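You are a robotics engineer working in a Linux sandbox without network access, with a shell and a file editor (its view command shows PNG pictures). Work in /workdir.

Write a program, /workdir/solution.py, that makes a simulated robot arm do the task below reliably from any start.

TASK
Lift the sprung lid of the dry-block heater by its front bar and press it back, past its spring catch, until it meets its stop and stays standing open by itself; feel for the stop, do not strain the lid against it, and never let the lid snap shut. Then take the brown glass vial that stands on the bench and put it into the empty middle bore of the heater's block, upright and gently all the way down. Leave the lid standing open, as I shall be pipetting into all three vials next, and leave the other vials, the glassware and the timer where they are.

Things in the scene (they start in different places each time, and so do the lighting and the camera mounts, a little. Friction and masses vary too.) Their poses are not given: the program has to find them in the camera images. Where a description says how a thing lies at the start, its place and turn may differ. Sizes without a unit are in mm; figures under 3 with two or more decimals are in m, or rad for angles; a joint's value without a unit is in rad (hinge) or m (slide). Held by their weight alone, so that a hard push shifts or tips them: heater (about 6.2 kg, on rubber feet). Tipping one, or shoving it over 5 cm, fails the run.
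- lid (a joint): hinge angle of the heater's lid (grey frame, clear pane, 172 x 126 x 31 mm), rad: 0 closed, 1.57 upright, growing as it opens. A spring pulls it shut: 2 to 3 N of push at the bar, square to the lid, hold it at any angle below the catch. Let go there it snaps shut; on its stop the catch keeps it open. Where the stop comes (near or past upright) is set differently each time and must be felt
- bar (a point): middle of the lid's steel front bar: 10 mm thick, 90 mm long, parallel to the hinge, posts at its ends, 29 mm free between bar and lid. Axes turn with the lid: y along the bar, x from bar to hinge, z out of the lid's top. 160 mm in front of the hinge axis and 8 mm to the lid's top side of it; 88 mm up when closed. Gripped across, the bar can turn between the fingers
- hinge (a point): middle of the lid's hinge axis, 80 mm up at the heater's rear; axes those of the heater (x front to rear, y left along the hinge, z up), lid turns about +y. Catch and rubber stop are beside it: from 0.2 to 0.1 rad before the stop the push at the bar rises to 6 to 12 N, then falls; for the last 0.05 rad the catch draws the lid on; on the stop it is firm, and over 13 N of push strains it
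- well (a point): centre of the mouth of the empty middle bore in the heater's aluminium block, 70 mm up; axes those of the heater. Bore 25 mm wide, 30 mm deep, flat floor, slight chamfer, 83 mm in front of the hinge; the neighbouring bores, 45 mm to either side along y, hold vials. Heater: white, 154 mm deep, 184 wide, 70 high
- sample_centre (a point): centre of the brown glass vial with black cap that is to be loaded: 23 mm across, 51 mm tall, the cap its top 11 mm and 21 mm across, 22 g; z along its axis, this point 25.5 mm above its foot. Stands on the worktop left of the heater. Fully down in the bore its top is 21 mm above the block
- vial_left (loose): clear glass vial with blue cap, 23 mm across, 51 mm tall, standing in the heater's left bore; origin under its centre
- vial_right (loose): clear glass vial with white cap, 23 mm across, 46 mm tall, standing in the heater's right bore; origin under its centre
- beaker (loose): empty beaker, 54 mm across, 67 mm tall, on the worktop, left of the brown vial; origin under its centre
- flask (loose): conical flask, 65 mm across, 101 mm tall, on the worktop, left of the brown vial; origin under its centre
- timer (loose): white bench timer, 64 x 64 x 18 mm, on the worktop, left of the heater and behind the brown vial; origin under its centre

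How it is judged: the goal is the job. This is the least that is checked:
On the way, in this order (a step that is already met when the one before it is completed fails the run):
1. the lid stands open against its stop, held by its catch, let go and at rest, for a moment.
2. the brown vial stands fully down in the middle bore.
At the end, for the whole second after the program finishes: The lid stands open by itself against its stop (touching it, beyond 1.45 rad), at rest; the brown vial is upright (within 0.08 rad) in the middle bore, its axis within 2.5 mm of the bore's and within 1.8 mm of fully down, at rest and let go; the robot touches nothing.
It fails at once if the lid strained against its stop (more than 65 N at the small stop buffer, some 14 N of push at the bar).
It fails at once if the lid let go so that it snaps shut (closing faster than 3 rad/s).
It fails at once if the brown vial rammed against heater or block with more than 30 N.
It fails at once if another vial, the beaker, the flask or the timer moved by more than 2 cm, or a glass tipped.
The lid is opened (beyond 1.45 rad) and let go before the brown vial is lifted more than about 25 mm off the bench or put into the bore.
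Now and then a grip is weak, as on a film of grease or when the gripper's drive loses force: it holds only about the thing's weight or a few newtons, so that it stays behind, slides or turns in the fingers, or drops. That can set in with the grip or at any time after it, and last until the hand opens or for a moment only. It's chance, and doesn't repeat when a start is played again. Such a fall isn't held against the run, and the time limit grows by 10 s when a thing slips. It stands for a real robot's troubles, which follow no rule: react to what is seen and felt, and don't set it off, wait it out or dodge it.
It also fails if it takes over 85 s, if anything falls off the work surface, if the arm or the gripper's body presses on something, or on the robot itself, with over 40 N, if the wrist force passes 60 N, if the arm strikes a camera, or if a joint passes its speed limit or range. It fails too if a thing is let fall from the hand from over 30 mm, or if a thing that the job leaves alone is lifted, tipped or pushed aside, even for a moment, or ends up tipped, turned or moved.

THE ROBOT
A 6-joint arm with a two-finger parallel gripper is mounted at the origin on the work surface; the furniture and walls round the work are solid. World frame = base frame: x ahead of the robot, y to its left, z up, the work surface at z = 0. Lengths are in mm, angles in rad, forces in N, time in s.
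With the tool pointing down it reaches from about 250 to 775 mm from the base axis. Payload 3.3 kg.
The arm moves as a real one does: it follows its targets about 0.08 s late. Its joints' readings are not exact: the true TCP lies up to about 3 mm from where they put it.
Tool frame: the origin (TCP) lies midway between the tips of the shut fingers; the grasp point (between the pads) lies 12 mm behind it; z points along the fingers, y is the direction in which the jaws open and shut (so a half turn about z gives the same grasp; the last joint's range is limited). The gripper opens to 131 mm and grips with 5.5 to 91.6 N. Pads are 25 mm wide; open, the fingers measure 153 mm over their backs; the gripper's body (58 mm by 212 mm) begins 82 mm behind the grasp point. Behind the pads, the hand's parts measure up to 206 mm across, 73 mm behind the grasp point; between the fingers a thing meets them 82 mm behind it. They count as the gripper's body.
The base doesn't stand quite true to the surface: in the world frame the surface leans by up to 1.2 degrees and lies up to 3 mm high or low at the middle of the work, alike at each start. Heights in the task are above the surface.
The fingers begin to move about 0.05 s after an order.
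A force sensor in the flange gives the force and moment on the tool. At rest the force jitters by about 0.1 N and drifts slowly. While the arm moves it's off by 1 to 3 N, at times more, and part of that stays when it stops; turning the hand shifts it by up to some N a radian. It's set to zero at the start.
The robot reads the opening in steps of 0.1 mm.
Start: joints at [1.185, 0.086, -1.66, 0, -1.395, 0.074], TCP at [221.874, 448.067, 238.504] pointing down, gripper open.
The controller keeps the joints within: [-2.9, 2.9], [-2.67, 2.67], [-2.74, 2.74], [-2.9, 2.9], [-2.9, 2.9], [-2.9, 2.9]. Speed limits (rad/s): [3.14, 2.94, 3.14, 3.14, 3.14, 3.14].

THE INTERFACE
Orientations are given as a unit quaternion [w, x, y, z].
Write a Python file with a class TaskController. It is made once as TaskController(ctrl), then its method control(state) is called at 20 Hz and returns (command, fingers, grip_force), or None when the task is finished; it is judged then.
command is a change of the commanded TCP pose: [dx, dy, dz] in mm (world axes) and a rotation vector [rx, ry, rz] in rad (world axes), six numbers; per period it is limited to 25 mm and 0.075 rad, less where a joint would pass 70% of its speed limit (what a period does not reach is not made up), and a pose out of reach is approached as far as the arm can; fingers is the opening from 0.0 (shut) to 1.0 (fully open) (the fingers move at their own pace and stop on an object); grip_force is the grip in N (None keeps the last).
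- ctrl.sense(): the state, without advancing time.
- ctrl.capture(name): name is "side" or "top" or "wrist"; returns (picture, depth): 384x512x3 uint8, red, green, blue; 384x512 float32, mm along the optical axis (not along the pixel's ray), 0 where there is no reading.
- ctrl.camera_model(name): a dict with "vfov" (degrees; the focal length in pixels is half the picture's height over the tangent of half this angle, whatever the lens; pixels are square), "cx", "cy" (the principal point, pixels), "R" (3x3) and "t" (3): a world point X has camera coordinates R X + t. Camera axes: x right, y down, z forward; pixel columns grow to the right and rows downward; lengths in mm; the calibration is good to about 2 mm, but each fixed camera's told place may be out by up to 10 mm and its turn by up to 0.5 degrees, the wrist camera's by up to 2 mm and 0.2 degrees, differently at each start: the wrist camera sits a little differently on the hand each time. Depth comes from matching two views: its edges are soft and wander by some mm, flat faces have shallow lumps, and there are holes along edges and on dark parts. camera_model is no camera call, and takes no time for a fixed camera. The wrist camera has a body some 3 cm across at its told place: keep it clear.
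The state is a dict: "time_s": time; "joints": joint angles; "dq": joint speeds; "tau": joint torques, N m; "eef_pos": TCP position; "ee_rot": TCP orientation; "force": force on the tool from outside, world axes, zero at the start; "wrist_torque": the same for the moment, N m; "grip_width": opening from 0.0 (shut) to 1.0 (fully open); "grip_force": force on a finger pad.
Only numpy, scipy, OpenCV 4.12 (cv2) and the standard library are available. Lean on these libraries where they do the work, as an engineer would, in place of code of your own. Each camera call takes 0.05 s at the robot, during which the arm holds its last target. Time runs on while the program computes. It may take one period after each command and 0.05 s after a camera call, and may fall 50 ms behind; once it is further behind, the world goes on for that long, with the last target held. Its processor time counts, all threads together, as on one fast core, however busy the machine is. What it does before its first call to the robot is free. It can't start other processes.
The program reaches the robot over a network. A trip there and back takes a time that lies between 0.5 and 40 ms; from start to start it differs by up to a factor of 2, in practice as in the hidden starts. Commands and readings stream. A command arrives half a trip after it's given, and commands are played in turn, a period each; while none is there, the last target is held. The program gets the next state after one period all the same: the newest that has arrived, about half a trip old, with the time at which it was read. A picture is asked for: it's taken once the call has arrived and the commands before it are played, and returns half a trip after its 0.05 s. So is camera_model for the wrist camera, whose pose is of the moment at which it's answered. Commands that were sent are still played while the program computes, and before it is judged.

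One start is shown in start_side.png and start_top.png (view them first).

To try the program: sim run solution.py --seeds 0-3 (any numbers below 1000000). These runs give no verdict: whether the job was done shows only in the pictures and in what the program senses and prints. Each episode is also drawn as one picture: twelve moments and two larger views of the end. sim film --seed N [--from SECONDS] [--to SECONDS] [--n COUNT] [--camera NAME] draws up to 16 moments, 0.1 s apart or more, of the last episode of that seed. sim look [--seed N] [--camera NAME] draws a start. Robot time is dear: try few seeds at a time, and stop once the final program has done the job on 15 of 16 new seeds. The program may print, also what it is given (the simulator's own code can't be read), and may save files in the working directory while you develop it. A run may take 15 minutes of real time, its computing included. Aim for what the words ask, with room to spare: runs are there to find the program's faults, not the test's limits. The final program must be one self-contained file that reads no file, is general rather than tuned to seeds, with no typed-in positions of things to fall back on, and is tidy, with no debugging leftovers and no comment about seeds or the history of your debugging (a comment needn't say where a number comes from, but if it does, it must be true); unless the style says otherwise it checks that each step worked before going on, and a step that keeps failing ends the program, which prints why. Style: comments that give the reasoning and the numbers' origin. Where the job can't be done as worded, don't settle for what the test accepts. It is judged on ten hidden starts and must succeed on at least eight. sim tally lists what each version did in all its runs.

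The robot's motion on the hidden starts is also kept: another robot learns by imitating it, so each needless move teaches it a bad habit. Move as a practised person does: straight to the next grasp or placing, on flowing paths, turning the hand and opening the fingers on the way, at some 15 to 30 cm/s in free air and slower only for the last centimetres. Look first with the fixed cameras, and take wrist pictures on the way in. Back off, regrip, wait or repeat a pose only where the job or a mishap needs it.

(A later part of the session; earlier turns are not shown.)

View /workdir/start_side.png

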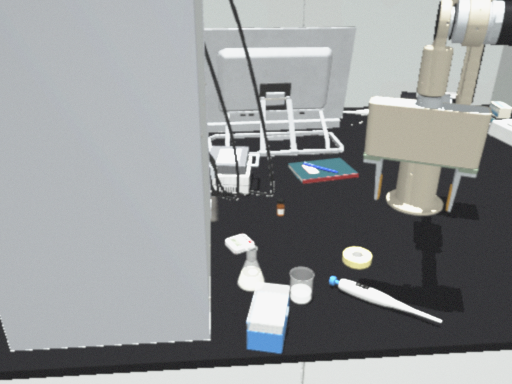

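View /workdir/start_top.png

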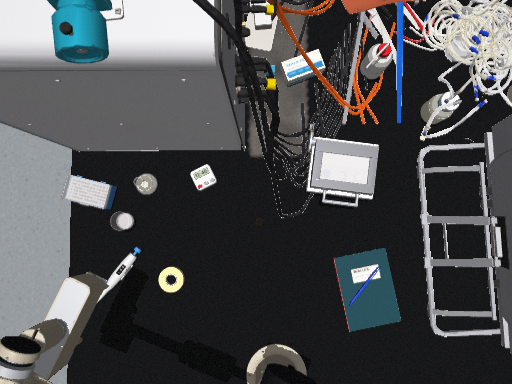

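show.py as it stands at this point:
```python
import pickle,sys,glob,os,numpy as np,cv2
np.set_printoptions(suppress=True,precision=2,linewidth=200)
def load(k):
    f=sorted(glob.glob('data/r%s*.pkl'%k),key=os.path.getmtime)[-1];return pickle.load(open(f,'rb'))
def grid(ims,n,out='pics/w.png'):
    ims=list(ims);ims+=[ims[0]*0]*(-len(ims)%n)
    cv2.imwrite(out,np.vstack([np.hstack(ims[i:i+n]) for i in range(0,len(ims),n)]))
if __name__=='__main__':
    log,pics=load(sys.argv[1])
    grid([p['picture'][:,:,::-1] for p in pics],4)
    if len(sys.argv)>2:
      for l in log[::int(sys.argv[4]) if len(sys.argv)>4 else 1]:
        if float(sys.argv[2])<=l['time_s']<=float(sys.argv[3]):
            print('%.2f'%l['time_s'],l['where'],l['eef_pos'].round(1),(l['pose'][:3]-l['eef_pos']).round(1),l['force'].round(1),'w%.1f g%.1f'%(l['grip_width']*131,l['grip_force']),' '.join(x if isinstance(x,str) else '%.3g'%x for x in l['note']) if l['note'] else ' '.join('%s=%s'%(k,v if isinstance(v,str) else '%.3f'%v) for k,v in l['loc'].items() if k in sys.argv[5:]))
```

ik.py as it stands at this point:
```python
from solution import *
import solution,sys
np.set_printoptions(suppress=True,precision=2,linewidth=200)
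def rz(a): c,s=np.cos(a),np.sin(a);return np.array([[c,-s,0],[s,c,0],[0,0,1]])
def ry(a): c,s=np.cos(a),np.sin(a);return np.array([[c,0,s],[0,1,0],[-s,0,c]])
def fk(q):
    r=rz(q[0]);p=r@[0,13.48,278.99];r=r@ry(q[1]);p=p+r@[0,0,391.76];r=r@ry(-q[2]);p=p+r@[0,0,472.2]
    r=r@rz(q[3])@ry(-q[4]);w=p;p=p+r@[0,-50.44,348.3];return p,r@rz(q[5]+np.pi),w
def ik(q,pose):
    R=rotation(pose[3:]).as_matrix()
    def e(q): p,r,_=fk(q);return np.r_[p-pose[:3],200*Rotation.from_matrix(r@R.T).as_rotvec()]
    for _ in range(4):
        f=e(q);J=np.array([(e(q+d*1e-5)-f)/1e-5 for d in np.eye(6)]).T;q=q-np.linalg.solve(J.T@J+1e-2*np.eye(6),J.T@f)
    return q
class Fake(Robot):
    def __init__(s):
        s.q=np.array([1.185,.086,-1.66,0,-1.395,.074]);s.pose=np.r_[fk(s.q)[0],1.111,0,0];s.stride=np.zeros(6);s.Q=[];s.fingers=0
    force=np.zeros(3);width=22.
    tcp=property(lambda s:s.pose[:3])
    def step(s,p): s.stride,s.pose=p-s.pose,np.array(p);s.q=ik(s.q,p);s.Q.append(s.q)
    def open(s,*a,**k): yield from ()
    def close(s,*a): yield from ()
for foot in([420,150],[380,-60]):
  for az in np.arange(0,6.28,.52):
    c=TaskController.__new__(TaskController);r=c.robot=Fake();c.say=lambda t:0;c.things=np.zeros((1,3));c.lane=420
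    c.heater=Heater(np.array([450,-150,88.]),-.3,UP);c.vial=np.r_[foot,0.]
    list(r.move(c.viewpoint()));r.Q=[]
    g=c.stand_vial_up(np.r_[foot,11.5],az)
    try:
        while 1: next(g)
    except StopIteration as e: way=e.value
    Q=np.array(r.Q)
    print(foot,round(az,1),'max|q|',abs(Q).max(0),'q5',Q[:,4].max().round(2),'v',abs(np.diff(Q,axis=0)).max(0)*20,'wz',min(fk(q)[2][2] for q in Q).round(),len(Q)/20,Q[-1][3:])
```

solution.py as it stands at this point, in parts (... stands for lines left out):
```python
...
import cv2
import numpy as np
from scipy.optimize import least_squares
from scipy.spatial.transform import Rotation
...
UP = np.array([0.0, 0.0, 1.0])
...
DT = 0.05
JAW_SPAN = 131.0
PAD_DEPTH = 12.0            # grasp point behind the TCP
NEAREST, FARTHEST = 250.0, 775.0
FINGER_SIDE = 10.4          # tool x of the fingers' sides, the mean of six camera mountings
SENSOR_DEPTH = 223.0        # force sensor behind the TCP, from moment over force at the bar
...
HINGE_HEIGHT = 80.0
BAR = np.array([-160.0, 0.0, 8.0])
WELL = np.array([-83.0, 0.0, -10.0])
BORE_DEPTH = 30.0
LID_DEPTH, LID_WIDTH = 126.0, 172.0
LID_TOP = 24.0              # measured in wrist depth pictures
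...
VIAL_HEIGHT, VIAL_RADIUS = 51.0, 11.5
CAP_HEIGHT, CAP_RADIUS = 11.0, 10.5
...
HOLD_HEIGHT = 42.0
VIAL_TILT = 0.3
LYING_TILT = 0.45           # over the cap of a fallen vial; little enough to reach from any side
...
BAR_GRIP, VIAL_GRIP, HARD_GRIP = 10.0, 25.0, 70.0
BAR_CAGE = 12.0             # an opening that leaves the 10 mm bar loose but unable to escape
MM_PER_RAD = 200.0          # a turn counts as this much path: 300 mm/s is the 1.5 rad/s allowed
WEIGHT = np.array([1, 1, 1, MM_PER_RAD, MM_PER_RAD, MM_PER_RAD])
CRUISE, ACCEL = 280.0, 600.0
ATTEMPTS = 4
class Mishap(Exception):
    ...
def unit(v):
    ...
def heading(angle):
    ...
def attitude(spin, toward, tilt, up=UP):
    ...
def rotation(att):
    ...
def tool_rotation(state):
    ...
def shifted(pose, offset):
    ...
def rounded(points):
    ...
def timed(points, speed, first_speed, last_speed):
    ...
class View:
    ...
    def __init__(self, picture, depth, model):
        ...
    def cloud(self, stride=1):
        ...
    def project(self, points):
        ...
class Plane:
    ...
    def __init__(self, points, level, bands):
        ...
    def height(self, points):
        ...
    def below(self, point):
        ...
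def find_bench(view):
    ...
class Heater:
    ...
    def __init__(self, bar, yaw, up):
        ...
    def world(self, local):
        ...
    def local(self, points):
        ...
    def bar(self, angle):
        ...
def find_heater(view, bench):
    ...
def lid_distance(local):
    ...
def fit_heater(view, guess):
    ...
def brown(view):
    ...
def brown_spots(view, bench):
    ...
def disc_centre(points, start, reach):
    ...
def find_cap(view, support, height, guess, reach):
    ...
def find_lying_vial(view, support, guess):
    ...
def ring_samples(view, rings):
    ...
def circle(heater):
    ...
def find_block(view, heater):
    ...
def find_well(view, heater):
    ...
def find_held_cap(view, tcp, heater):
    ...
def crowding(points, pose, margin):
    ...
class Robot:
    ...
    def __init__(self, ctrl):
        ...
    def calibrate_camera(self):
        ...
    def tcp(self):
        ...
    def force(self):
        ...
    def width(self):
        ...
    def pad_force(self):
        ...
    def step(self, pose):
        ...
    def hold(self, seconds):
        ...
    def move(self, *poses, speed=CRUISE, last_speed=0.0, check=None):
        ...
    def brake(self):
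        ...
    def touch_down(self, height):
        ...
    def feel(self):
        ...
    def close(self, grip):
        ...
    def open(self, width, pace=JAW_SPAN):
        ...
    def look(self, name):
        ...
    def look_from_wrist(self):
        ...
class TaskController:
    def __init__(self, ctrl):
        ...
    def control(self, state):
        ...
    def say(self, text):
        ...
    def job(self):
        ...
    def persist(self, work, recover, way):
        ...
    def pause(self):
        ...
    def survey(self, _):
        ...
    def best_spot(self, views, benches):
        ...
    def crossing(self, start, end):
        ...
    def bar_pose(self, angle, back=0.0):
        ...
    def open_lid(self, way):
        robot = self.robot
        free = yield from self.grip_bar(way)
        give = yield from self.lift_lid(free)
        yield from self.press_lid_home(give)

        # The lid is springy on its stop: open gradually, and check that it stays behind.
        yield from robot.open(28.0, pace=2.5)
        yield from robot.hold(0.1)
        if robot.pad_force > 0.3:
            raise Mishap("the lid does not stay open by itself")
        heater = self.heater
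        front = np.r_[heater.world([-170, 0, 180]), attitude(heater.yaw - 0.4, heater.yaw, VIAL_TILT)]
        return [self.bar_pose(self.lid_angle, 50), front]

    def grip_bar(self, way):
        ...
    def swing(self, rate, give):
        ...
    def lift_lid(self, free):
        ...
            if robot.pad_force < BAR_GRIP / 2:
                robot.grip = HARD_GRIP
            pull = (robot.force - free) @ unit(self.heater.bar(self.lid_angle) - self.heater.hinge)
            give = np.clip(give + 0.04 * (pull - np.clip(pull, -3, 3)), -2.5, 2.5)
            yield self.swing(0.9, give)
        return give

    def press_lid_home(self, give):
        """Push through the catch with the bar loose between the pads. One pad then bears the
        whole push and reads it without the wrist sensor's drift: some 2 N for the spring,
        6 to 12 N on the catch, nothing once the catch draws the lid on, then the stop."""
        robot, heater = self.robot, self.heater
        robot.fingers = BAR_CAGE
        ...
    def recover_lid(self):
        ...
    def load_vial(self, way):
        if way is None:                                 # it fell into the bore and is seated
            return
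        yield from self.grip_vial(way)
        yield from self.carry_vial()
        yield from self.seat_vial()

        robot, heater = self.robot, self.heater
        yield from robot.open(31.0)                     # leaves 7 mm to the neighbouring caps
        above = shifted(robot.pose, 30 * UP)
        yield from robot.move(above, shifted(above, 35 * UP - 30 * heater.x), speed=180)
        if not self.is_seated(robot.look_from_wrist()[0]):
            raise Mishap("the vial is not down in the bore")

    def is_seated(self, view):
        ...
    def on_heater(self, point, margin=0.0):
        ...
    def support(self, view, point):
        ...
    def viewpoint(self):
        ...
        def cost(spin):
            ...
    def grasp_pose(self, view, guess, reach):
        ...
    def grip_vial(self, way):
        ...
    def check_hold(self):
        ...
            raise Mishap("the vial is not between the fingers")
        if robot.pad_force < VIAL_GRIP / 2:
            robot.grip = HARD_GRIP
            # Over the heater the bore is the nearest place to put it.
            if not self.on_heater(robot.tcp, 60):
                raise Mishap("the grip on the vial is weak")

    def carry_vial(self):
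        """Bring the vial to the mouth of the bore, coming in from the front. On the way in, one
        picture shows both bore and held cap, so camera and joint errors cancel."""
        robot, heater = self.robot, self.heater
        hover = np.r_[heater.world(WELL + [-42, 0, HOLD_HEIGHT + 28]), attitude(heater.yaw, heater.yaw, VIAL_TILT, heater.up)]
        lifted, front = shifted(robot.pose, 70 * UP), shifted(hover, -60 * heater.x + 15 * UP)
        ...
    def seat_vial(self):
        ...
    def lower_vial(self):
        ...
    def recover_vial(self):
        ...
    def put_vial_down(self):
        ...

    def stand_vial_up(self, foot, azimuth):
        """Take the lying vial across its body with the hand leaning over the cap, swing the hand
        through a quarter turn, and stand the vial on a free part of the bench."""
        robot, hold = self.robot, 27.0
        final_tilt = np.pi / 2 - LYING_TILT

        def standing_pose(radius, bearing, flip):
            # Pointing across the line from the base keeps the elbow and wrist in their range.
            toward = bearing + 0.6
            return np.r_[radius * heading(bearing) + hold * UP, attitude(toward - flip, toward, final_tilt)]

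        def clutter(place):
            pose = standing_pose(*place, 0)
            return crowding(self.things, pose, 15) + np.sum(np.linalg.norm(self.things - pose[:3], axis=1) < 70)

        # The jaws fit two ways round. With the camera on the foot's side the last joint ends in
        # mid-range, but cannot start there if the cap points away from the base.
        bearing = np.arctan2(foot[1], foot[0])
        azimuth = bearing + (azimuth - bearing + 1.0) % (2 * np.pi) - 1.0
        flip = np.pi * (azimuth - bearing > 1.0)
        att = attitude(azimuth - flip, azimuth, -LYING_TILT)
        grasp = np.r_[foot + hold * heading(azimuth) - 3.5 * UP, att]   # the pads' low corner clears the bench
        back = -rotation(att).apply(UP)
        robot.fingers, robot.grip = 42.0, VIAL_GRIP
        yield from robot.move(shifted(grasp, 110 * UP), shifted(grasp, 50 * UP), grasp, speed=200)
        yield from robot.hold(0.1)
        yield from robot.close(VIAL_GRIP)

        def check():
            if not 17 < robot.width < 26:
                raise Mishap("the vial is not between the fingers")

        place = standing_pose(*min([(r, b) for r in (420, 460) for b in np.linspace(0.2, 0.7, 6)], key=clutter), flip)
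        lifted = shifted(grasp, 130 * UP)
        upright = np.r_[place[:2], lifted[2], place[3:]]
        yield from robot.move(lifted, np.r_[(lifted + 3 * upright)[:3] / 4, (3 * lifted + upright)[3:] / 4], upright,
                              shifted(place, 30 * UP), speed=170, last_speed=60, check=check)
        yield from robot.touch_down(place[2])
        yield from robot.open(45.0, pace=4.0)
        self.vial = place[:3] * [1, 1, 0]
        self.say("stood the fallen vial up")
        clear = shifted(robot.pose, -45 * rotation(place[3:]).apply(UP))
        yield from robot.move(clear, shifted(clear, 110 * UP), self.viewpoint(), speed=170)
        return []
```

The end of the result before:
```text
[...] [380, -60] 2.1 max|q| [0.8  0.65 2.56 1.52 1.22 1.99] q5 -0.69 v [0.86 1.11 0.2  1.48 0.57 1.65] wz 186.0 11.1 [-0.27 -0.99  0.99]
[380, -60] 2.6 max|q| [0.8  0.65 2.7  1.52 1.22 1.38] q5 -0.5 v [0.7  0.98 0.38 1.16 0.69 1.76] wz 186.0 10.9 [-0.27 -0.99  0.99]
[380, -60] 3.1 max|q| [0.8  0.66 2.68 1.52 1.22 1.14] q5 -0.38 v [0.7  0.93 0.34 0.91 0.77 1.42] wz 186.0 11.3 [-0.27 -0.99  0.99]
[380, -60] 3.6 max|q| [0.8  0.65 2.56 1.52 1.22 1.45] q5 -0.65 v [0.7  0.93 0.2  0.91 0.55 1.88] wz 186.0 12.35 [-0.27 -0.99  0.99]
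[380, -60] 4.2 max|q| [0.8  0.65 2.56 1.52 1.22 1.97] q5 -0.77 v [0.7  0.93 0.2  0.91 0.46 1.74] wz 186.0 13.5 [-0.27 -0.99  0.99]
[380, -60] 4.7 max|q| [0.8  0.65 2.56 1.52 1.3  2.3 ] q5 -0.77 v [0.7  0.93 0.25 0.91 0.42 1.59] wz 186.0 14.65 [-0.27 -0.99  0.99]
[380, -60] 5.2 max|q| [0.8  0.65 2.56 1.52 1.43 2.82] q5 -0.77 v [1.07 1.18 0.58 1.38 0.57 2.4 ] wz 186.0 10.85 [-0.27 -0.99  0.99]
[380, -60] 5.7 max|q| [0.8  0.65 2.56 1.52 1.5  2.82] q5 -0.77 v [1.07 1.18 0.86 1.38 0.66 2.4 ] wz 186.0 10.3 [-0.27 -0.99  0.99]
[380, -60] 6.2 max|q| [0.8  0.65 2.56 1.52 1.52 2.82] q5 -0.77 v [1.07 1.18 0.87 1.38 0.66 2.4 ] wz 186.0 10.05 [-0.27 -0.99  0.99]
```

```bash
cd /workdir; python3 - <<'E'
s=open('solution.py').read()
a=s.index("        def standing_pose(radius"); b=s.index("        # The jaws fit two ways round.")
s=s[:a]+s[b:]
s=s.replace('''        place = standing_pose(*min([(r, b) for r in (420, 460) for b in np.linspace(0.2, 0.7, 6)], key=clutter), flip)
''','''        def clutter(pose):
            return crowding(self.things, pose, 15) + np.sum(np.linalg.norm(self.things - pose[:3], axis=1) < 70)

        # Pointing across the line from the base keeps the elbow and the wrist in their ranges.
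        across = 0.6 if flip else -0.6
        place = min((np.r_[radius * heading(b) + hold * UP, attitude(b + across - flip, b + across, final_tilt)]
                     for radius in (420, 460) for b in np.linspace(0.2, 0.7, 6)), key=clutter)
''')
open('solution.py','w').write(s)
E
sed -i 's/np.arange(0,6.28,.52)/(5.3,5.7,0,.5,.8,1.2)/' ik.py; python3 ik.py
cat > inj.txt <<'E'

def _inject(s,r,names,loc):
    import json
    if not hasattr(s,'_cfg'): s._cfg=json.load(open('/workdir/inj.json')); s._n=0; s._done=False
    c=s._cfg; ro=s.robot
    if c.get('drop') and 'carry_vial' in names and not s._done and ro.tcp[1]<c['drop']:
        s._n+=1
        if s._n>=2: s._done=True
        return r[0],30/131,r[2]
    if c.get('weak') and 'carry_vial' in names and not s._done and ro.tcp[1]<c['weak']: s._done=True; s._weak=True
    if c.get('offset') and 'carry_vial' in names and hasattr(s,'mouth') and not s._done:
        s._done=True; s.mouth=shifted(s.mouth,np.array(c['offset']))
    if c.get('lid') and 'press_lid_home' in names and not s._done and s.lid_angle>c['lid']:
        s._n+=1
        if s._n>=4: s._done=True
        return r[0],24/131,r[2]
    return r
E
cat > inj.sh <<'E'
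cd /workdir; echo "$2" > inj.json; cat solution.py inj.txt wrap.txt > dev.py; sim run dev.py --seeds $1
E
```

```text
[420, 150] 5.3 max|q| [0.8  0.65 2.56 1.52 1.34 2.32] q5 -0.77 v [0.7  0.93 0.2  0.91 0.38 1.46] wz 186.0 15.9 [-0.27 -0.99  0.99]
[420, 150] 5.7 max|q| [1.19 0.54 2.72 1.77 1.44 3.06] q5 -0.83 v [0.82 1.24 0.73 1.48 0.7  1.71] wz 168.0 9.0 [-0.27 -0.99  0.99]
[420, 150] 0 max|q| [1.19 0.63 2.72 1.77 1.55 3.06] q5 -0.91 v [0.77 1.24 0.86 1.29 0.72 1.93] wz 168.0 9.05 [-0.27 -0.99  0.99]
[420, 150] 0.5 max|q| [1.19 0.64 2.72 1.77 1.55 3.06] q5 -0.95 v [0.77 1.24 0.7  1.22 0.58 1.95] wz 168.0 9.45 [-0.27 -0.99  0.99]
[420, 150] 0.8 max|q| [1.19 0.62 2.72 1.77 1.52 3.06] q5 -0.95 v [0.77 1.24 0.65 1.22 0.5  1.91] wz 168.0 9.75 [-0.27 -0.99  0.99]
[420, 150] 1.2 max|q| [1.19 0.55 2.72 1.77 1.44 3.06] q5 -0.95 v [0.77 1.24 0.55 1.22 0.39 1.81] wz 168.0 10.25 [-0.27 -0.99  0.99]
[380, -60] 5.3 max|q| [1.19 0.58 2.73 1.77 1.42 3.06] q5 -0.76 v [0.81 1.29 0.65 1.62 0.65 1.71] wz 168.0 9.45 [-0.27 -0.99  0.99]
[380, -60] 5.7 max|q| [1.19 0.58 2.72 1.77 1.48 3.06] q5 -0.81 v [0.77 1.25 0.86 1.52 0.65 1.79] wz 168.0 9.25 [-0.27 -0.99  0.99]
[380, -60] 0 max|q| [1.19 0.58 2.72 1.77 1.5  3.06] q5 -0.89 v [0.77 1.24 0.86 1.29 0.65 1.97] wz 168.0 9.25 [-0.27 -0.99  0.99]
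[380, -60] 0.5 max|q| [1.19 0.58 2.72 1.77 1.45 3.06] q5 -0.95 v [0.77 1.24 0.61 1.22 0.47 2.  ] wz 168.0 9.55 [-0.27 -0.99  0.99]
[380, -60] 0.8 max|q| [1.19 0.58 2.72 1.77 1.4  3.06] q5 -0.95 v [0.77 1.24 0.55 1.22 0.41 1.94] wz 168.0 9.85 [-0.27 -0.99  0.99]
[380, -60] 1.2 max|q| [0.8  0.65 2.56 1.52 1.29 2.49] q5 -0.77 v [0.93 1.2  0.38 1.5  0.59 1.65] wz 186.0 11.75 [-0.27 -0.99  0.99]
```

```bash
cd /workdir; sed -i 's/across = 0.6 if flip else -0.6/across = 0.6 if flip else 0.35/; s/for radius in (420, 460)/for radius in (440, 480)/' solution.py; sed -i 's/for foot in.*/for foot in([420,150],):/' ik.py; python3 ik.py; sed -i 's/across = 0.6 if flip else 0.35/across = 0.9/;' solution.py; python3 ik.py
```

```text
[420, 150] 5.3 max|q| [0.74 0.57 2.52 1.56 1.34 2.32] q5 -0.73 v [0.64 0.87 0.2  0.92 0.38 1.46] wz 187.0 15.9 [-0.27 -0.97  0.97]
[420, 150] 5.7 max|q| [0.74 0.75 2.72 1.9  1.44 2.95] q5 -0.58 v [1.4  1.62 0.73 2.21 0.92 3.29] wz 181.0 9.7 [-0.27 -0.97  0.97]
[420, 150] 0 max|q| [0.74 0.75 2.72 1.9  1.55 2.95] q5 -0.58 v [1.4  1.62 0.86 2.21 0.92 3.29] wz 181.0 9.55 [-0.27 -0.97  0.97]
[420, 150] 0.5 max|q| [0.74 0.75 2.72 1.9  1.55 2.95] q5 -0.58 v [1.4  1.62 0.75 2.28 0.96 3.29] wz 181.0 9.8 [-0.27 -0.97  0.97]
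[420, 150] 0.8 max|q| [0.74 0.75 2.72 1.9  1.52 2.95] q5 -0.55 v [1.4  1.62 0.74 2.57 1.05 3.29] wz 181.0 10.0 [-0.27 -0.97  0.97]
[420, 150] 1.2 max|q| [0.74 0.75 2.72 1.9  1.43 2.95] q5 -0.48 v [1.4  1.62 0.66 2.86 1.1  3.29] wz 181.0 10.4 [-0.27 -0.97  0.97]
[420, 150] 5.3 max|q| [0.71 0.51 2.36 1.27 1.36 2.32] q5 -0.84 v [0.65 0.71 0.2  0.88 0.37 1.46] wz 192.0 15.25 [-0.27 -0.97  0.97]
[420, 150] 5.7 max|q| [0.7  0.54 2.36 1.27 1.46 2.68] q5 -0.84 v [0.82 0.84 0.73 1.02 0.65 1.94] wz 192.0 10.6 [-0.27 -0.97  0.97]
[420, 150] 0 max|q| [0.7  0.63 2.36 1.27 1.55 2.68] q5 -0.84 v [0.76 0.89 0.86 1.02 0.72 1.94] wz 192.0 10.35 [-0.27 -0.97  0.97]
[420, 150] 0.5 max|q| [0.71 0.64 2.36 1.27 1.55 2.68] q5 -0.84 v [0.76 0.79 0.68 1.02 0.56 1.94] wz 192.0 10.45 [-0.27 -0.97  0.97]
[420, 150] 0.8 max|q| [0.71 0.62 2.36 1.27 1.52 2.68] q5 -0.84 v [0.76 0.85 0.57 1.03 0.59 1.94] wz 192.0 10.6 [-0.27 -0.97  0.97]
[420, 150] 1.2 max|q| [0.71 0.55 2.36 1.27 1.43 2.68] q5 -0.84 v [0.83 0.91 0.53 1.18 0.6  1.94] wz 192.0 10.9 [-0.27 -0.97  0.97]
```

```bash
cd /workdir; sed -i 's/for radius in (440, 480)/for radius in (420, 460)/' solution.py; python3 ik.py | cut -c1-130; cat > inj.txt <<'E'

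def _inject(s,r,names,loc):
    import json
    if not hasattr(s,'_cfg'): s._cfg=json.load(open('/workdir/inj.json')); s._n={}
    c=s._cfg; ro=s.robot
    def fire(k,n):
        s._n[k]=s._n.get(k,0)+1; return s._n[k]<=n
    if 'drop' in c and 'carry_vial' in names and ro.tcp[1]<c['drop'] and ro.tcp[2]>c.get('z',60) and fire('d',2): return r[0],30/131,r[2]
    if 'weak' in c and 'load_vial' in names and 'carry_vial' in names and ro.tcp[1]<c['weak'] and fire('w',3): return r[0],r[1],5.5
    if 'offset' in c and 'carry_vial' in names and hasattr(s,'mouth') and fire('o',1): s.mouth=shifted(s.mouth,np.array(c['offset']))
    if 'lid' in c and 'press_lid_home' in names and s.lid_angle>c['lid'] and fire('l',4): return r[0],24/131,r[2]
    return r
E
sh inj.sh 4 '{"lid":1.3,"drop":100,"offset":[2.2,2.2,0]}'; python3 show.py ''
```

View /workdir/pics/w.png

```text
[420, 150] 5.3 max|q| [0.72 0.51 2.4  1.25 1.35 2.32] q5 -0.87 v [0.7  0.74 0.2  0.88 0.37 1.46] wz 191.0 15.25 [-0.27 -0.99  0.99
[420, 150] 5.7 max|q| [0.72 0.54 2.4  1.25 1.46 2.7 ] q5 -0.87 v [0.82 0.84 0.73 1.02 0.65 1.97] wz 191.0 10.6 [-0.27 -0.99  0.99]
[420, 150] 0 max|q| [0.72 0.63 2.4  1.25 1.55 2.7 ] q5 -0.87 v [0.82 0.89 0.86 1.02 0.72 1.97] wz 191.0 10.35 [-0.27 -0.99  0.99]
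[420, 150] 0.5 max|q| [0.72 0.64 2.4  1.25 1.55 2.7 ] q5 -0.87 v [0.82 0.83 0.68 1.02 0.56 1.97] wz 191.0 10.45 [-0.27 -0.99  0.99
[420, 150] 0.8 max|q| [0.72 0.62 2.4  1.25 1.52 2.7 ] q5 -0.87 v [0.82 0.88 0.61 1.02 0.57 1.97] wz 191.0 10.65 [-0.27 -0.99  0.99
[420, 150] 1.2 max|q| [0.72 0.55 2.4  1.25 1.43 2.7 ] q5 -0.87 v [0.88 0.96 0.58 1.17 0.58 1.97] wz 191.0 10.9 [-0.27 -0.99  0.99]
seed 4: ran (75.01 s, 0.11 s of it while the program computed)
  peaks (forces smoothed over 0.04 s; joint_speed as a share of its limit): {'wrist_N': 25.66, 'joint_speed': 0.57}
  printed:
      7.5 s  mishap: the bar slipped in the fingers
     15.4 s  mishap: the bar slipped in the fingers
     25.3 s  lid on its stop at 1.72 rad, after a catch of 10 N
    second look [ 6.79592405e-01 -1.16040228e+00 -2.21280154e-01  0.00000000e+00
     -4.43273877e-04  1.89817084e-04]
    width 21.516435432230523 [-0.08452189 -0.04594493 -0.00489554]
     32.2 s  mishap: the grip on the vial is weak
     44.2 s  stood the fallen vial up
    second look [ 1.15574413e+00 -5.91104686e-01  9.89802693e-01  0.00000000e+00
     -6.97963482e-04 -2.49441135e-05]
    width 21.516435432230523 [-0.09620845  0.02482672  0.05955517]
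     52.2 s  mishap: the wrist camera does not see the heater's block
    second look [ 9.46064283e-01 -6.59036115e-01  9.44169107e-01  0.00000000e+00
     -6.93293178e-04  3.85655196e-04]
    width 21.516435432230523 [-0.089992    0.03348534  0.06205129]
     62.9 s  mishap: the wrist camera does not see the heater's block
    second look [ 5.91043394e-01 -8.79490437e-01  7.90919453e-01  0.00000000e+00
     -5.60455647e-04  3.62113429e-04]
    width 21.516435432230523 [-0.08691364  0.02749434  0.07676185]
     73.6 s  giving up: the wrist camera does not see the heater's block
    saved r69866_22449
seed 4 drawn, picture: /workdir/pics/film_14_4.png
1 run
```

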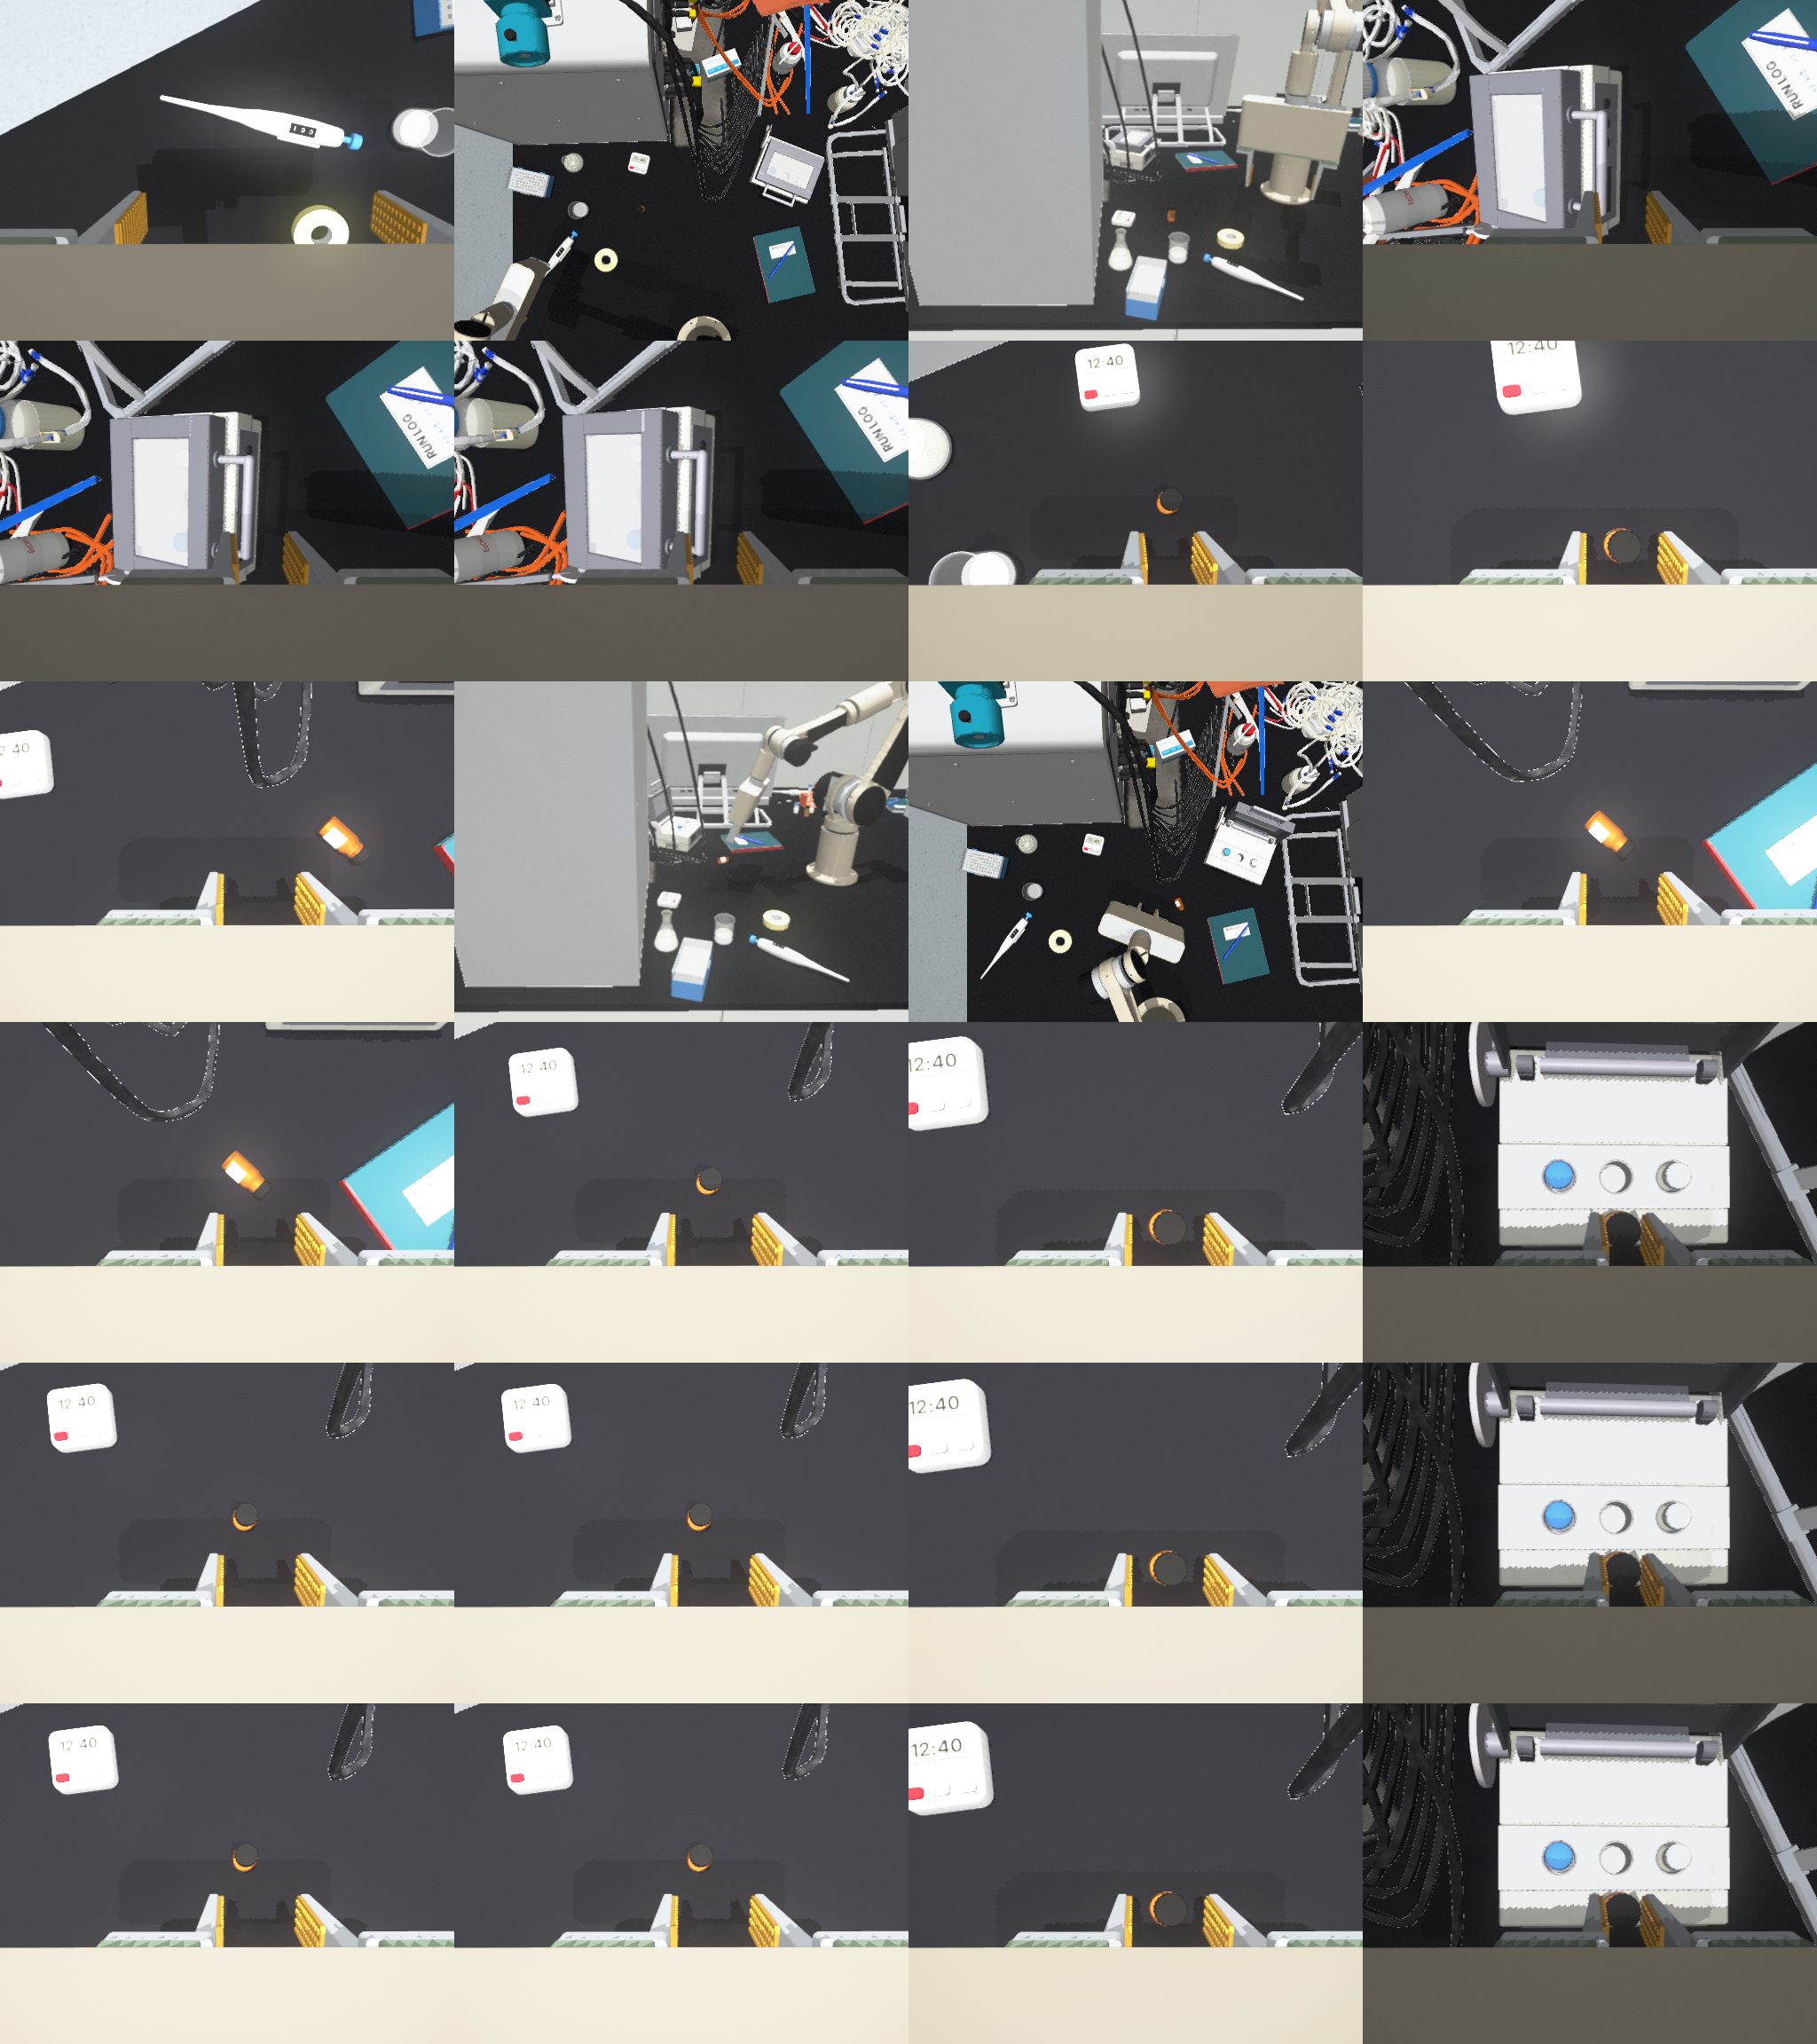

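```bash
cd /workdir; cat > t8.py <<'E'
from solution import *
from show import *
log,pics=load('69866')
for i,p in enumerate(pics):
    if p['heater']: print(i,p['name'],round(p['t'],1),p['heater'][0],round(p['heater'][1],3),p['heater'][2]*1000)
for i in (3,4,5):
    p=pics[i];v=View(p['picture'],p['depth'],p['model']);h=fit_heater(v,Heater(*p['heater']));print(h.bar(0),h.yaw,h.up*1000,find_bench(v).coef,find_bench(v).height(h.bar(0)))
p=pics[15];v=View(p['picture'],p['depth'],p['model']);h=Heater(*p['heater'])
L=h.local(v.cloud(2));k=(abs(L[:,0]+83)<50)&(abs(L[:,1])<85);print(np.percentile(L[k,2],[10,30,50,70,90]),find_bench(v).up*1000)
b=Plane(v.cloud(2)[k],h.world(WELL)[2],(8,4,2,1.5));print(b.up*1000,b.height(h.world(WELL)))
E
python3 t8.py; python3 show.py 69866 7.2 16 2 lid_angle | cut -c1-130; sim tally | tail -4
```

```text
3 wrist 3.9 [ 436.64 -224.83   79.46] -0.428 [ -1.76  11.4  999.93]
4 wrist 11.8 [ 441.37 -231.35   91.77] -0.411 [ 92.64  36.94 995.01]
5 wrist 19.7 [ 443.74 -227.56   88.88] -0.419 [ 84.14  34.53 995.86]
6 wrist 29.2 [ 443.43 -227.82   89.22] -0.415 [ 85.06  34.4  995.78]
7 wrist 30.4 [ 443.43 -227.82   89.22] -0.415 [ 85.06  34.4  995.78]
8 wrist 34.2 [ 443.43 -227.82   89.22] -0.415 [ 85.06  34.4  995.78]
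9 side 34.2 [ 443.43 -227.82   89.22] -0.415 [ 85.06  34.4  995.78]
10 top 34.2 [ 443.43 -227.82   89.22] -0.415 [ 85.06  34.4  995.78]
11 wrist 35.6 [ 443.43 -227.82   89.22] -0.415 [ 85.06  34.4  995.78]
12 wrist 36.0 [ 443.43 -227.82   89.22] -0.415 [ 85.06  34.4  995.78]
13 wrist 47.8 [ 443.43 -227.82   89.22] -0.415 [ 85.06  34.4  995.78]
14 wrist 49.0 [ 443.43 -227.82   89.22] -0.415 [ 85.06  34.4  995.78]
15 wrist 52.2 [ 443.43 -227.82   89.22] -0.415 [ 85.06  34.4  995.78]
16 wrist 58.4 [ 443.43 -227.82   89.22] -0.415 [ 85.06  34.4  995.78]
17 wrist 58.6 [ 443.43 -227.82   89.22] -0.415 [ 85.06  34.4  995.78]
18 wrist 59.7 [ 443.43 -227.82   89.22] -0.415 [ 85.06  34.4  995.78]
19 wrist 62.9 [ 443.43 -227.82   89.22] -0.415 [ 85.06  34.4  995.78]
20 wrist 69.1 [ 443.43 -227.82   89.22] -0.415 [ 85.06  34.4  995.78]
21 wrist 69.3 [ 443.43 -227.82   89.22] -0.415 [ 85.06  34.4  995.78]
22 wrist 70.4 [ 443.43 -227.82   89.22] -0.415 [ 85.06  34.4  995.78]
23 wrist 73.6 [ 443.43 -227.82   89.22] -0.415 [ 85.06  34.4  995.78]
[ 441.37 -231.35   91.77] -0.410501226716348 [ 92.64  36.94 995.01] [-0.09 -0.04 32.  ] 92.26692507067008
[ 443.74 -227.56   88.88] -0.41882777448383207 [ 84.14  34.53 995.86] [-0.08 -0.03 27.76] 90.72101264686928
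[ 443.43 -227.82   89.22] -0.41489527536296317 [ 85.06  34.4  995.78] [-0.09 -0.03 27.94] 91.28756105155549
[ -8.54  -3.65   0.84 151.19 172.73] [-18.4    1.87 999.83]
[  -1.88    2.31 1000.  ] -5.457314605445731
7.22 persist/open_lid/press_lid_home [ 561.6 -275.2  220.6] [ 4.9 -0.6  0.1] [1.3 3.1 1.8] w12.1 g1.2 
7.32 persist/open_lid/press_lid_home [ 566.2 -276.9  221.1] [ 4.5 -0.7  0.2] [2.3 2.9 2.3] w12.1 g1.2 
7.42 persist/open_lid/press_lid_home [ 568.9 -277.7  221.6] [ 5.9 -1.6  0.4] [ 1.5  2.6 -1.1] w13.0 g0.9 
7.52 persist/brake [ 572.6 -278.7  222.2] [ 4.8 -1.8  0. ] [ 0.4  2.3 -1.4] w22.3 g1.0 
7.62 persist/brake [ 576.4 -280.3  222.9] [ 1.5 -0.4 -0.6] [1.5 3.  1.7] w16.7 g1.1 
7.72 persist/brake [ 578.5 -280.9  223.1] [-0.6  0.2 -0.8] [1.6 3.  1.5] w12.6 g1.1 
7.82 persist/recover_lid [ 578.5 -280.7  222.9] [-4.9  1.8 -3.7] [2.  2.9 1. ] w12.1 g0.9 
7.92 persist/recover_lid [ 578.  -280.5  222.5] [-11.7   4.6  -4.5] [4.5 4.1 2.7] w12.1 g0.9 
8.02 persist/recover_lid [ 571.1 -277.8  217.8] [-14.7   6.   -2. ] [2.5 3.9 1.6] w12.1 g0.9 
8.12 persist/recover_lid [ 561.7 -274.1  214.8] [-14.9   6.3  -2. ] [3.7 4.6 0.3] w12.1 g1.0 
8.22 persist/recover_lid [ 552.1 -270.1  211.9] [-14.6   6.1  -2.9] [ 3.2  3.5 -1.2] w12.1 g0.7 
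8.32 persist/recover_lid [ 540.9 -266.4  209. ] [-12.5   5.9  -4.5] [ 3.5  4.9 -1.4] w12.0 g0.7 
8.42 persist/recover_lid [ 531.4 -263.   205.5] [-12.    6.   -6.1] [ 1.7  3.7 -2. ] w12.0 g0.8 
8.52 persist/recover_lid [ 522.5 -259.5  200.8] [-11.5   5.8  -7.2] [ 1.5  3.6 -1.9] w12.0 g0.7 
8.62 persist/recover_lid [ 513.8 -256.2  195.3] [-10.9   5.5  -8.2] [ 3.3  3.2 -1.3] w12.0 g0.7 
8.72 persist/recover_lid [ 505.4 -253.1  189.3] [-10.2   5.2  -9.2] [ 2.6  4.7 -1.3] w12.0 g0.7 
8.82 persist/recover_lid [ 497.5 -250.3  182.6] [ -9.5   4.8 -10.1] [ 3.1  4.2 -1.3] w12.0 g0.7 
8.92 persist/recover_lid [ 490.  -247.6  175.3] [ -8.7   4.5 -11. ] [ 3.1  4.6 -1.7] w12.0 g0.7 
9.02 persist/recover_lid [ 483.  -245.3  167.5] [ -7.9   4.2 -11.8] [ 3.7  3.6 -1.3] w12.0 g0.7 
9.12 persist/recover_lid [ 476.4 -243.2  159.2] [ -7.    3.9 -12.6] [3.3 2.8 0.1] w12.0 g0.7 
9.22 persist/recover_lid [ 470.5 -241.4  150.4] [ -6.3   3.6 -13.4] [2.5 5.3 0.6] w11.1 g1.1 
9.32 persist/recover_lid [ 465.7 -239.6  141.5] [ -6.2   3.1 -14.5] [15.7  2.2 -7.7] w9.4 g20.1 
9.42 persist/recover_lid [ 461.8 -238.   133.2] [ -6.6   2.5 -16.6] [17.2  0.1 -8.7] w9.4 g20.0 
9.52 persist/recover_lid [ 459.1 -236.9  125.8] [ -7.2   2.  -19.7] [12.8  0.5 -3.3] w9.4 g20.0 
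9.62 persist/recover_lid [ 455.8 -235.4  115.8] [ -6.1   0.9 -17.9] [10.7 -1.2 -2.6] w9.4 g20.0 
9.72 persist/recover_lid [ 453.  -234.5  105.9] [ -4.6  -0.  -14. ] [11.5  1.1 -2.3] w9.6 g20.0 
9.82 persist/recover_lid [ 451.4 -233.9   98.4] [ -3.9  -0.5 -10.9] [11.9  2.9 -1.9] w9.6 g20.0 
9.92 persist/recover_lid [ 450.5 -233.7   93.2] [-3.4 -0.8 -8.8] [10.7  5.  -1.4] w9.6 g20.0 
10.02 persist/recover_lid [ 449.9 -233.5   89.4] [-3.2 -1.  -7.3] [10.6  6.3 -1.3] w9.6 g19.9 
10.12 persist/recover_lid/hold [ 449.6 -233.5   86.7] [-3.  -1.1 -5.5] [10.6  7.6 -1.1] w9.6 g19.9 
10.22 persist/recover_lid/hold [ 449.4 -233.4   84.9] [-2.8 -1.1 -3.7] [11.2  8.3 -0.7] w9.6 g19.9 
10.32 persist/recover_lid/open/hold [ 449.3 -233.4   84.5] [-2.8 -1.1 -3.3] [11.   7.8 -1. ] w9.6 g19.9 
10.42 persist/recover_lid/open/hold [ 449.2 -233.4   84.4] [-2.6 -1.1 -3.2] [2.8 4.9 0. ] w10.4 g0.4 
10.52 persist/recover_lid/open/hold [ 448.2 -234.    83.9] [-1.7 -0.6 -2.6] [3.  3.4 0.3] w24.3 g0.0 
10.62 persist/open_lid/grip_bar/move [ 447.7 -234.3   83.3] [-2.4  0.6  0.6] [3.2 3.5 0.5] w27.6 g0.0 
10.72 persist/open_lid/grip_bar/move [ 446.9 -234.2   82.7] [-5.5  2.8  8.7] [ 3.9  2.7 -0.1] w27.9 g0.0 
10.82 persist/open_lid/grip_bar/move [ 442.3 -233.6   84.3] [-7.3  6.1 19.7] [ 3.8  2.9 -1.7] w27.9 g0.0 
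10.92 persist/open_lid/grip_bar/move [ 436.4 -231.4   93.8] [-10.3   9.3  27.9] [ 3.6  3.1 -1.5] w27.9 g0.0 
11.02 persist/open_lid/grip_bar/move [ 428.9 -227.3  109.2] [-14.2  12.   35. ] [4.1 3.6 0.4] w27.9 g0.0 
11.12 persist/open_lid/grip_bar/move [ 418.9 -221.3  129.3] [-14.7  12.4  35.7] [2.8 2.8 0.3] w27.9 g0.0 
11.22 persist/open_lid/grip_bar/move [ 408.  -214.4  152.6] [-11.7  10.3  28.2] [2.8 3.8 1. ] w27.9 g0.0 
11.32 persist/open_lid/grip_bar/move [ 397.8 -208.3  170.9] [-6.9  7.5 20.6] [ 2.4  3.5 -0.3] w27.9 g0.0 
11.42 persist/open_lid/grip_bar/move [ 390.5 -204.   183.8] [-2.5  4.9 13.4] [2.7 3.5 0.3] w27.9 g0.0 
11.52 persist/open_lid/grip_bar/move [ 386.6 -201.4  192.4] [3.2 1.3 1.2] [ 3.2  3.7 -0.1] w27.9 g0.0 
11.62 persist/open_lid/grip_bar/move [ 386.6 -200.5  195.6] [  7.7  -2.4 -10.9] [3.1 3.5 0.9] w27.9 g0.0 
11.80 persist/open_lid/grip_bar/move [ 394.9 -201.3  185.7] [ 3.8 -4.2 -9.6] [ 4.7  3.1 -0.5] w27.9 g0.0 
11.90 persist/open_lid/grip_bar/move [ 397.9 -202.5  182. ] [  6.5  -5.3 -17.1] [2.3 2.9 2. ] w27.9 g0.0 
12.00 persist/open_lid/grip_bar/move [ 403.4 -205.5  174.2] [  7.8  -5.  -22.3] [3.6 2.1 1.7] w27.9 g0.0 
12.10 persist/open_lid/grip_bar/move [ 409.4 -208.1  161.3] [  8.5  -5.5 -22.4] [3.1 2.8 1. ] w27.9 g0.0 
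12.20 persist/open_lid/grip_bar/move [ 415.7 -210.8  147.3] [  8.9  -6.  -21.4] [3.4 3.7 0.3] w27.9 g0.0 
12.30 persist/open_lid/grip_bar/move [ 422.3 -214.   134. ] [  9.   -6.4 -21. ] [ 2.1  3.1 -0.3] w27.9 g0.0 
12.40 persist/open_lid/grip_bar/move [ 428.9 -217.3  120.8] [  9.   -6.8 -20.6] [4.  2.2 0.6] w27.9 g0.0 
12.50 persist/open_lid/grip_bar/move [ 434.2 -220.6  106.5] [  8.6  -6.4 -15.8] [2.7 2.4 0.9] w27.9 g0.0 
12.60 persist/open_lid/grip_bar/move [ 438.  -223.4   92.4] [ 7.7 -5.4 -7.5] [ 3.2  4.  -0.5] w27.9 g0.0 
12.70 persist/open_lid/grip_bar/move [ 441.3 -225.7   83.7] [ 6.2 -4.2 -2.2] [ 3.2  3.6 -0.2] w27.9 g0.0 
12.80 persist/open_lid/grip_bar/move [ 444.9 -227.8   80.7] [ 3.6 -2.7 -1. ] [ 3.4  2.9 -0.2] w27.9 g0.0 
12.90 persist/open_lid/grip_bar/move [ 447.6 -229.3   79.9] [ 1.5 -1.5 -1.3] [3.4 3.2 0.5] w27.9 g0.0 
13.00 persist/open_lid/grip_bar/close/hold [ 448.7 -230.    79.5] [ 0.4 -0.7 -0.9] [3.2 3.5 0.8] w27.9 g0.0 
13.10 persist/open_lid/grip_bar/close/hold [ 449.1 -230.4   79.2] [-0.1 -0.4 -0.6] [3.  3.5 0.2] w27.1 g0.0 
13.20 persist/open_lid/grip_bar/close/hold [ 449.  -230.4   79.2] [-0.  -0.3 -0.6] [0.1 7.1 4.1] w10.1 g5.5 
13.30 persist/open_lid/lift_lid [ 449.  -230.4   79. ] [ 0.  -0.2  0.4] [-3.2  7.1  1. ] w9.7 g10.0 
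13.40 persist/open_lid/lift_lid [ 448.9 -230.4   79. ] [ 0.3 -0.1  4.4] [-2.9  6.9  0.9] w9.7 g10.0 
13.50 persist/open_lid/lift_lid [ 448.8 -230.5   79.3] [ 1.6 -0.  11.2] [ 2.6  6.7 -2.4] w9.7 g10.0 
13.60 persist/open_lid/lift_lid [ 448.9 -230.7   83.9] [ 3.9 -0.1 16.9] [ 4.2 12.6 -2.9] w9.7 g10.0 
13.70 persist/open_lid/lift_lid [ 449.7 -231.1   92.2] [ 6.9 -0.4 21.7] [-0.  16.9 -2. ] w9.7 g10.1 
13.80 persist/open_lid/lift_lid [ 451.2 -231.5  102.8] [10.2 -1.2 24.8] [-5.3 16.  -0.7] w9.7 g10.1 
13.90 persist/open_lid/lift_lid [ 453.9 -232.5  115.5] [13.  -1.7 25.4] [-13.8  18.5   2.9] w9.8 g10.0 
14.00 persist/open_lid/lift_lid [ 458.  -234.   128.7] [15.9 -2.4 24.3] [-18.1  15.6   6.4] w9.8 g10.0 
14.10 persist/open_lid/lift_lid [ 464.2 -236.1  143.9] [17.7 -3.  20.5] [-13.4   6.2   3.6] w9.7 g10.0 
14.20 persist/open_lid/press_lid_home [ 474.6 -238.8  160. ] [16.2 -3.5 14.9] [-15.3   4.4   9.9] w9.7 g10.0 
14.30 persist/open_lid/press_lid_home [ 486.5 -241.8  172.9] [13.9 -4.2 11.6] [-2.2  3.9  0.6] w11.5 g2.0 
14.40 persist/open_lid/press_lid_home [ 496.  -244.9  182.7] [14.8 -5.  10.4] [-0.1  2.7  1.6] w12.0 g1.9 
14.50 persist/open_lid/press_lid_home [ 506.  -248.6  191.7] [15.9 -5.7  9. ] [-1.1  2.7  3.5] w12.1 g1.7 
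14.60 persist/open_lid/press_lid_home [ 516.8 -252.8  200.1] [16.2 -5.9  6.9] [-1.   3.2  2.1] w12.1 g1.6 
14.70 persist/open_lid/press_lid_home [ 528.2 -257.4  207.2] [14.  -5.1  3.9] [-1.1  4.2  1.2] w12.1 g1.5 
14.80 persist/open_lid/press_lid_home [ 539.2 -261.9  212.4] [10.6 -3.8  1.7] [1.1 2.8 3. ] w12.1 g1.4 
14.90 persist/open_lid/press_lid_home [ 547.8 -265.4  215.4] [ 8.3 -2.9  0.6] [1.9 4.2 0.7] w12.1 g1.3 
15.00 persist/open_lid/press_lid_home [ 554.6 -268.3  217.7] [ 6.5 -2.2 -0.3] [1.1 3.5 1.8] w12.1 g1.3 
15.10 persist/open_lid/press_lid_home [ 560.2 -270.7  219.4] [ 5.2 -1.6 -1. ] [1.4 4.1 1.4] w12.1 g1.2 
15.20 persist/open_lid/press_lid_home [ 565.  -272.8  220.5] [ 4.4 -1.3 -1.3] [2.1 3.3 1.9] w12.1 g1.2 
15.30 persist/open_lid/press_lid_home [ 568.7 -274.1  220.6] [ 4.9 -1.8 -0.7] [1.8 4.  1.2] w12.1 g1.2 
15.40 persist/brake [ 571.6 -275.2  220.8] [ 5.6 -2.3 -0.5] [ 1.2  2.3 -0.9] w18.1 g1.0 
15.50 persist/brake [ 575.5 -276.8  221.4] [ 3.2 -1.3 -0.9] [1.1 3.4 1.5] w13.1 g1.1 
15.60 persist/brake [ 578.7 -278.   221.5] [ 0.  -0.1 -1. ] [1.9 3.7 1.9] w12.2 g1.1 
15.70 persist/brake [ 579.3 -278.1  221. ] [-0.5 -0.1 -0.4] [1.6 3.6 0.7] w12.1 g0.9 
15.80 persist/recover_lid [ 579.2 -278.1  221. ] [-7.7  2.9 -4. ] [1.7 3.7 0.9] w12.1 g0.9 
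15.90 persist/recover_lid [ 575.9 -276.8  218.4] [-13.8   5.7  -3.3] [3.  2.9 1.8] w12.1 g0.9 
16.00 persist/recover_lid [ 567.2 -273.5  214.2] [-14.6   6.5  -1.9] [2.8 3.3 1.1] w12.1 g1.0 
version 7, dev.py: 1 runs, on seeds 1; peak wrist force 20 N, highest fall 0 mm, largest shift of a thing to be left alone 0 mm
version 8, dev.py: 1 runs, on seeds 1; peak wrist force 12 N, highest fall 0 mm, largest shift of a thing to be left alone 0 mm
version 9, dev.py: 1 runs, on seeds 4; peak wrist force 26 N, highest fall 50 mm, largest shift of a thing to be left alone 0 mm
The program as it stands hasn't run.
```

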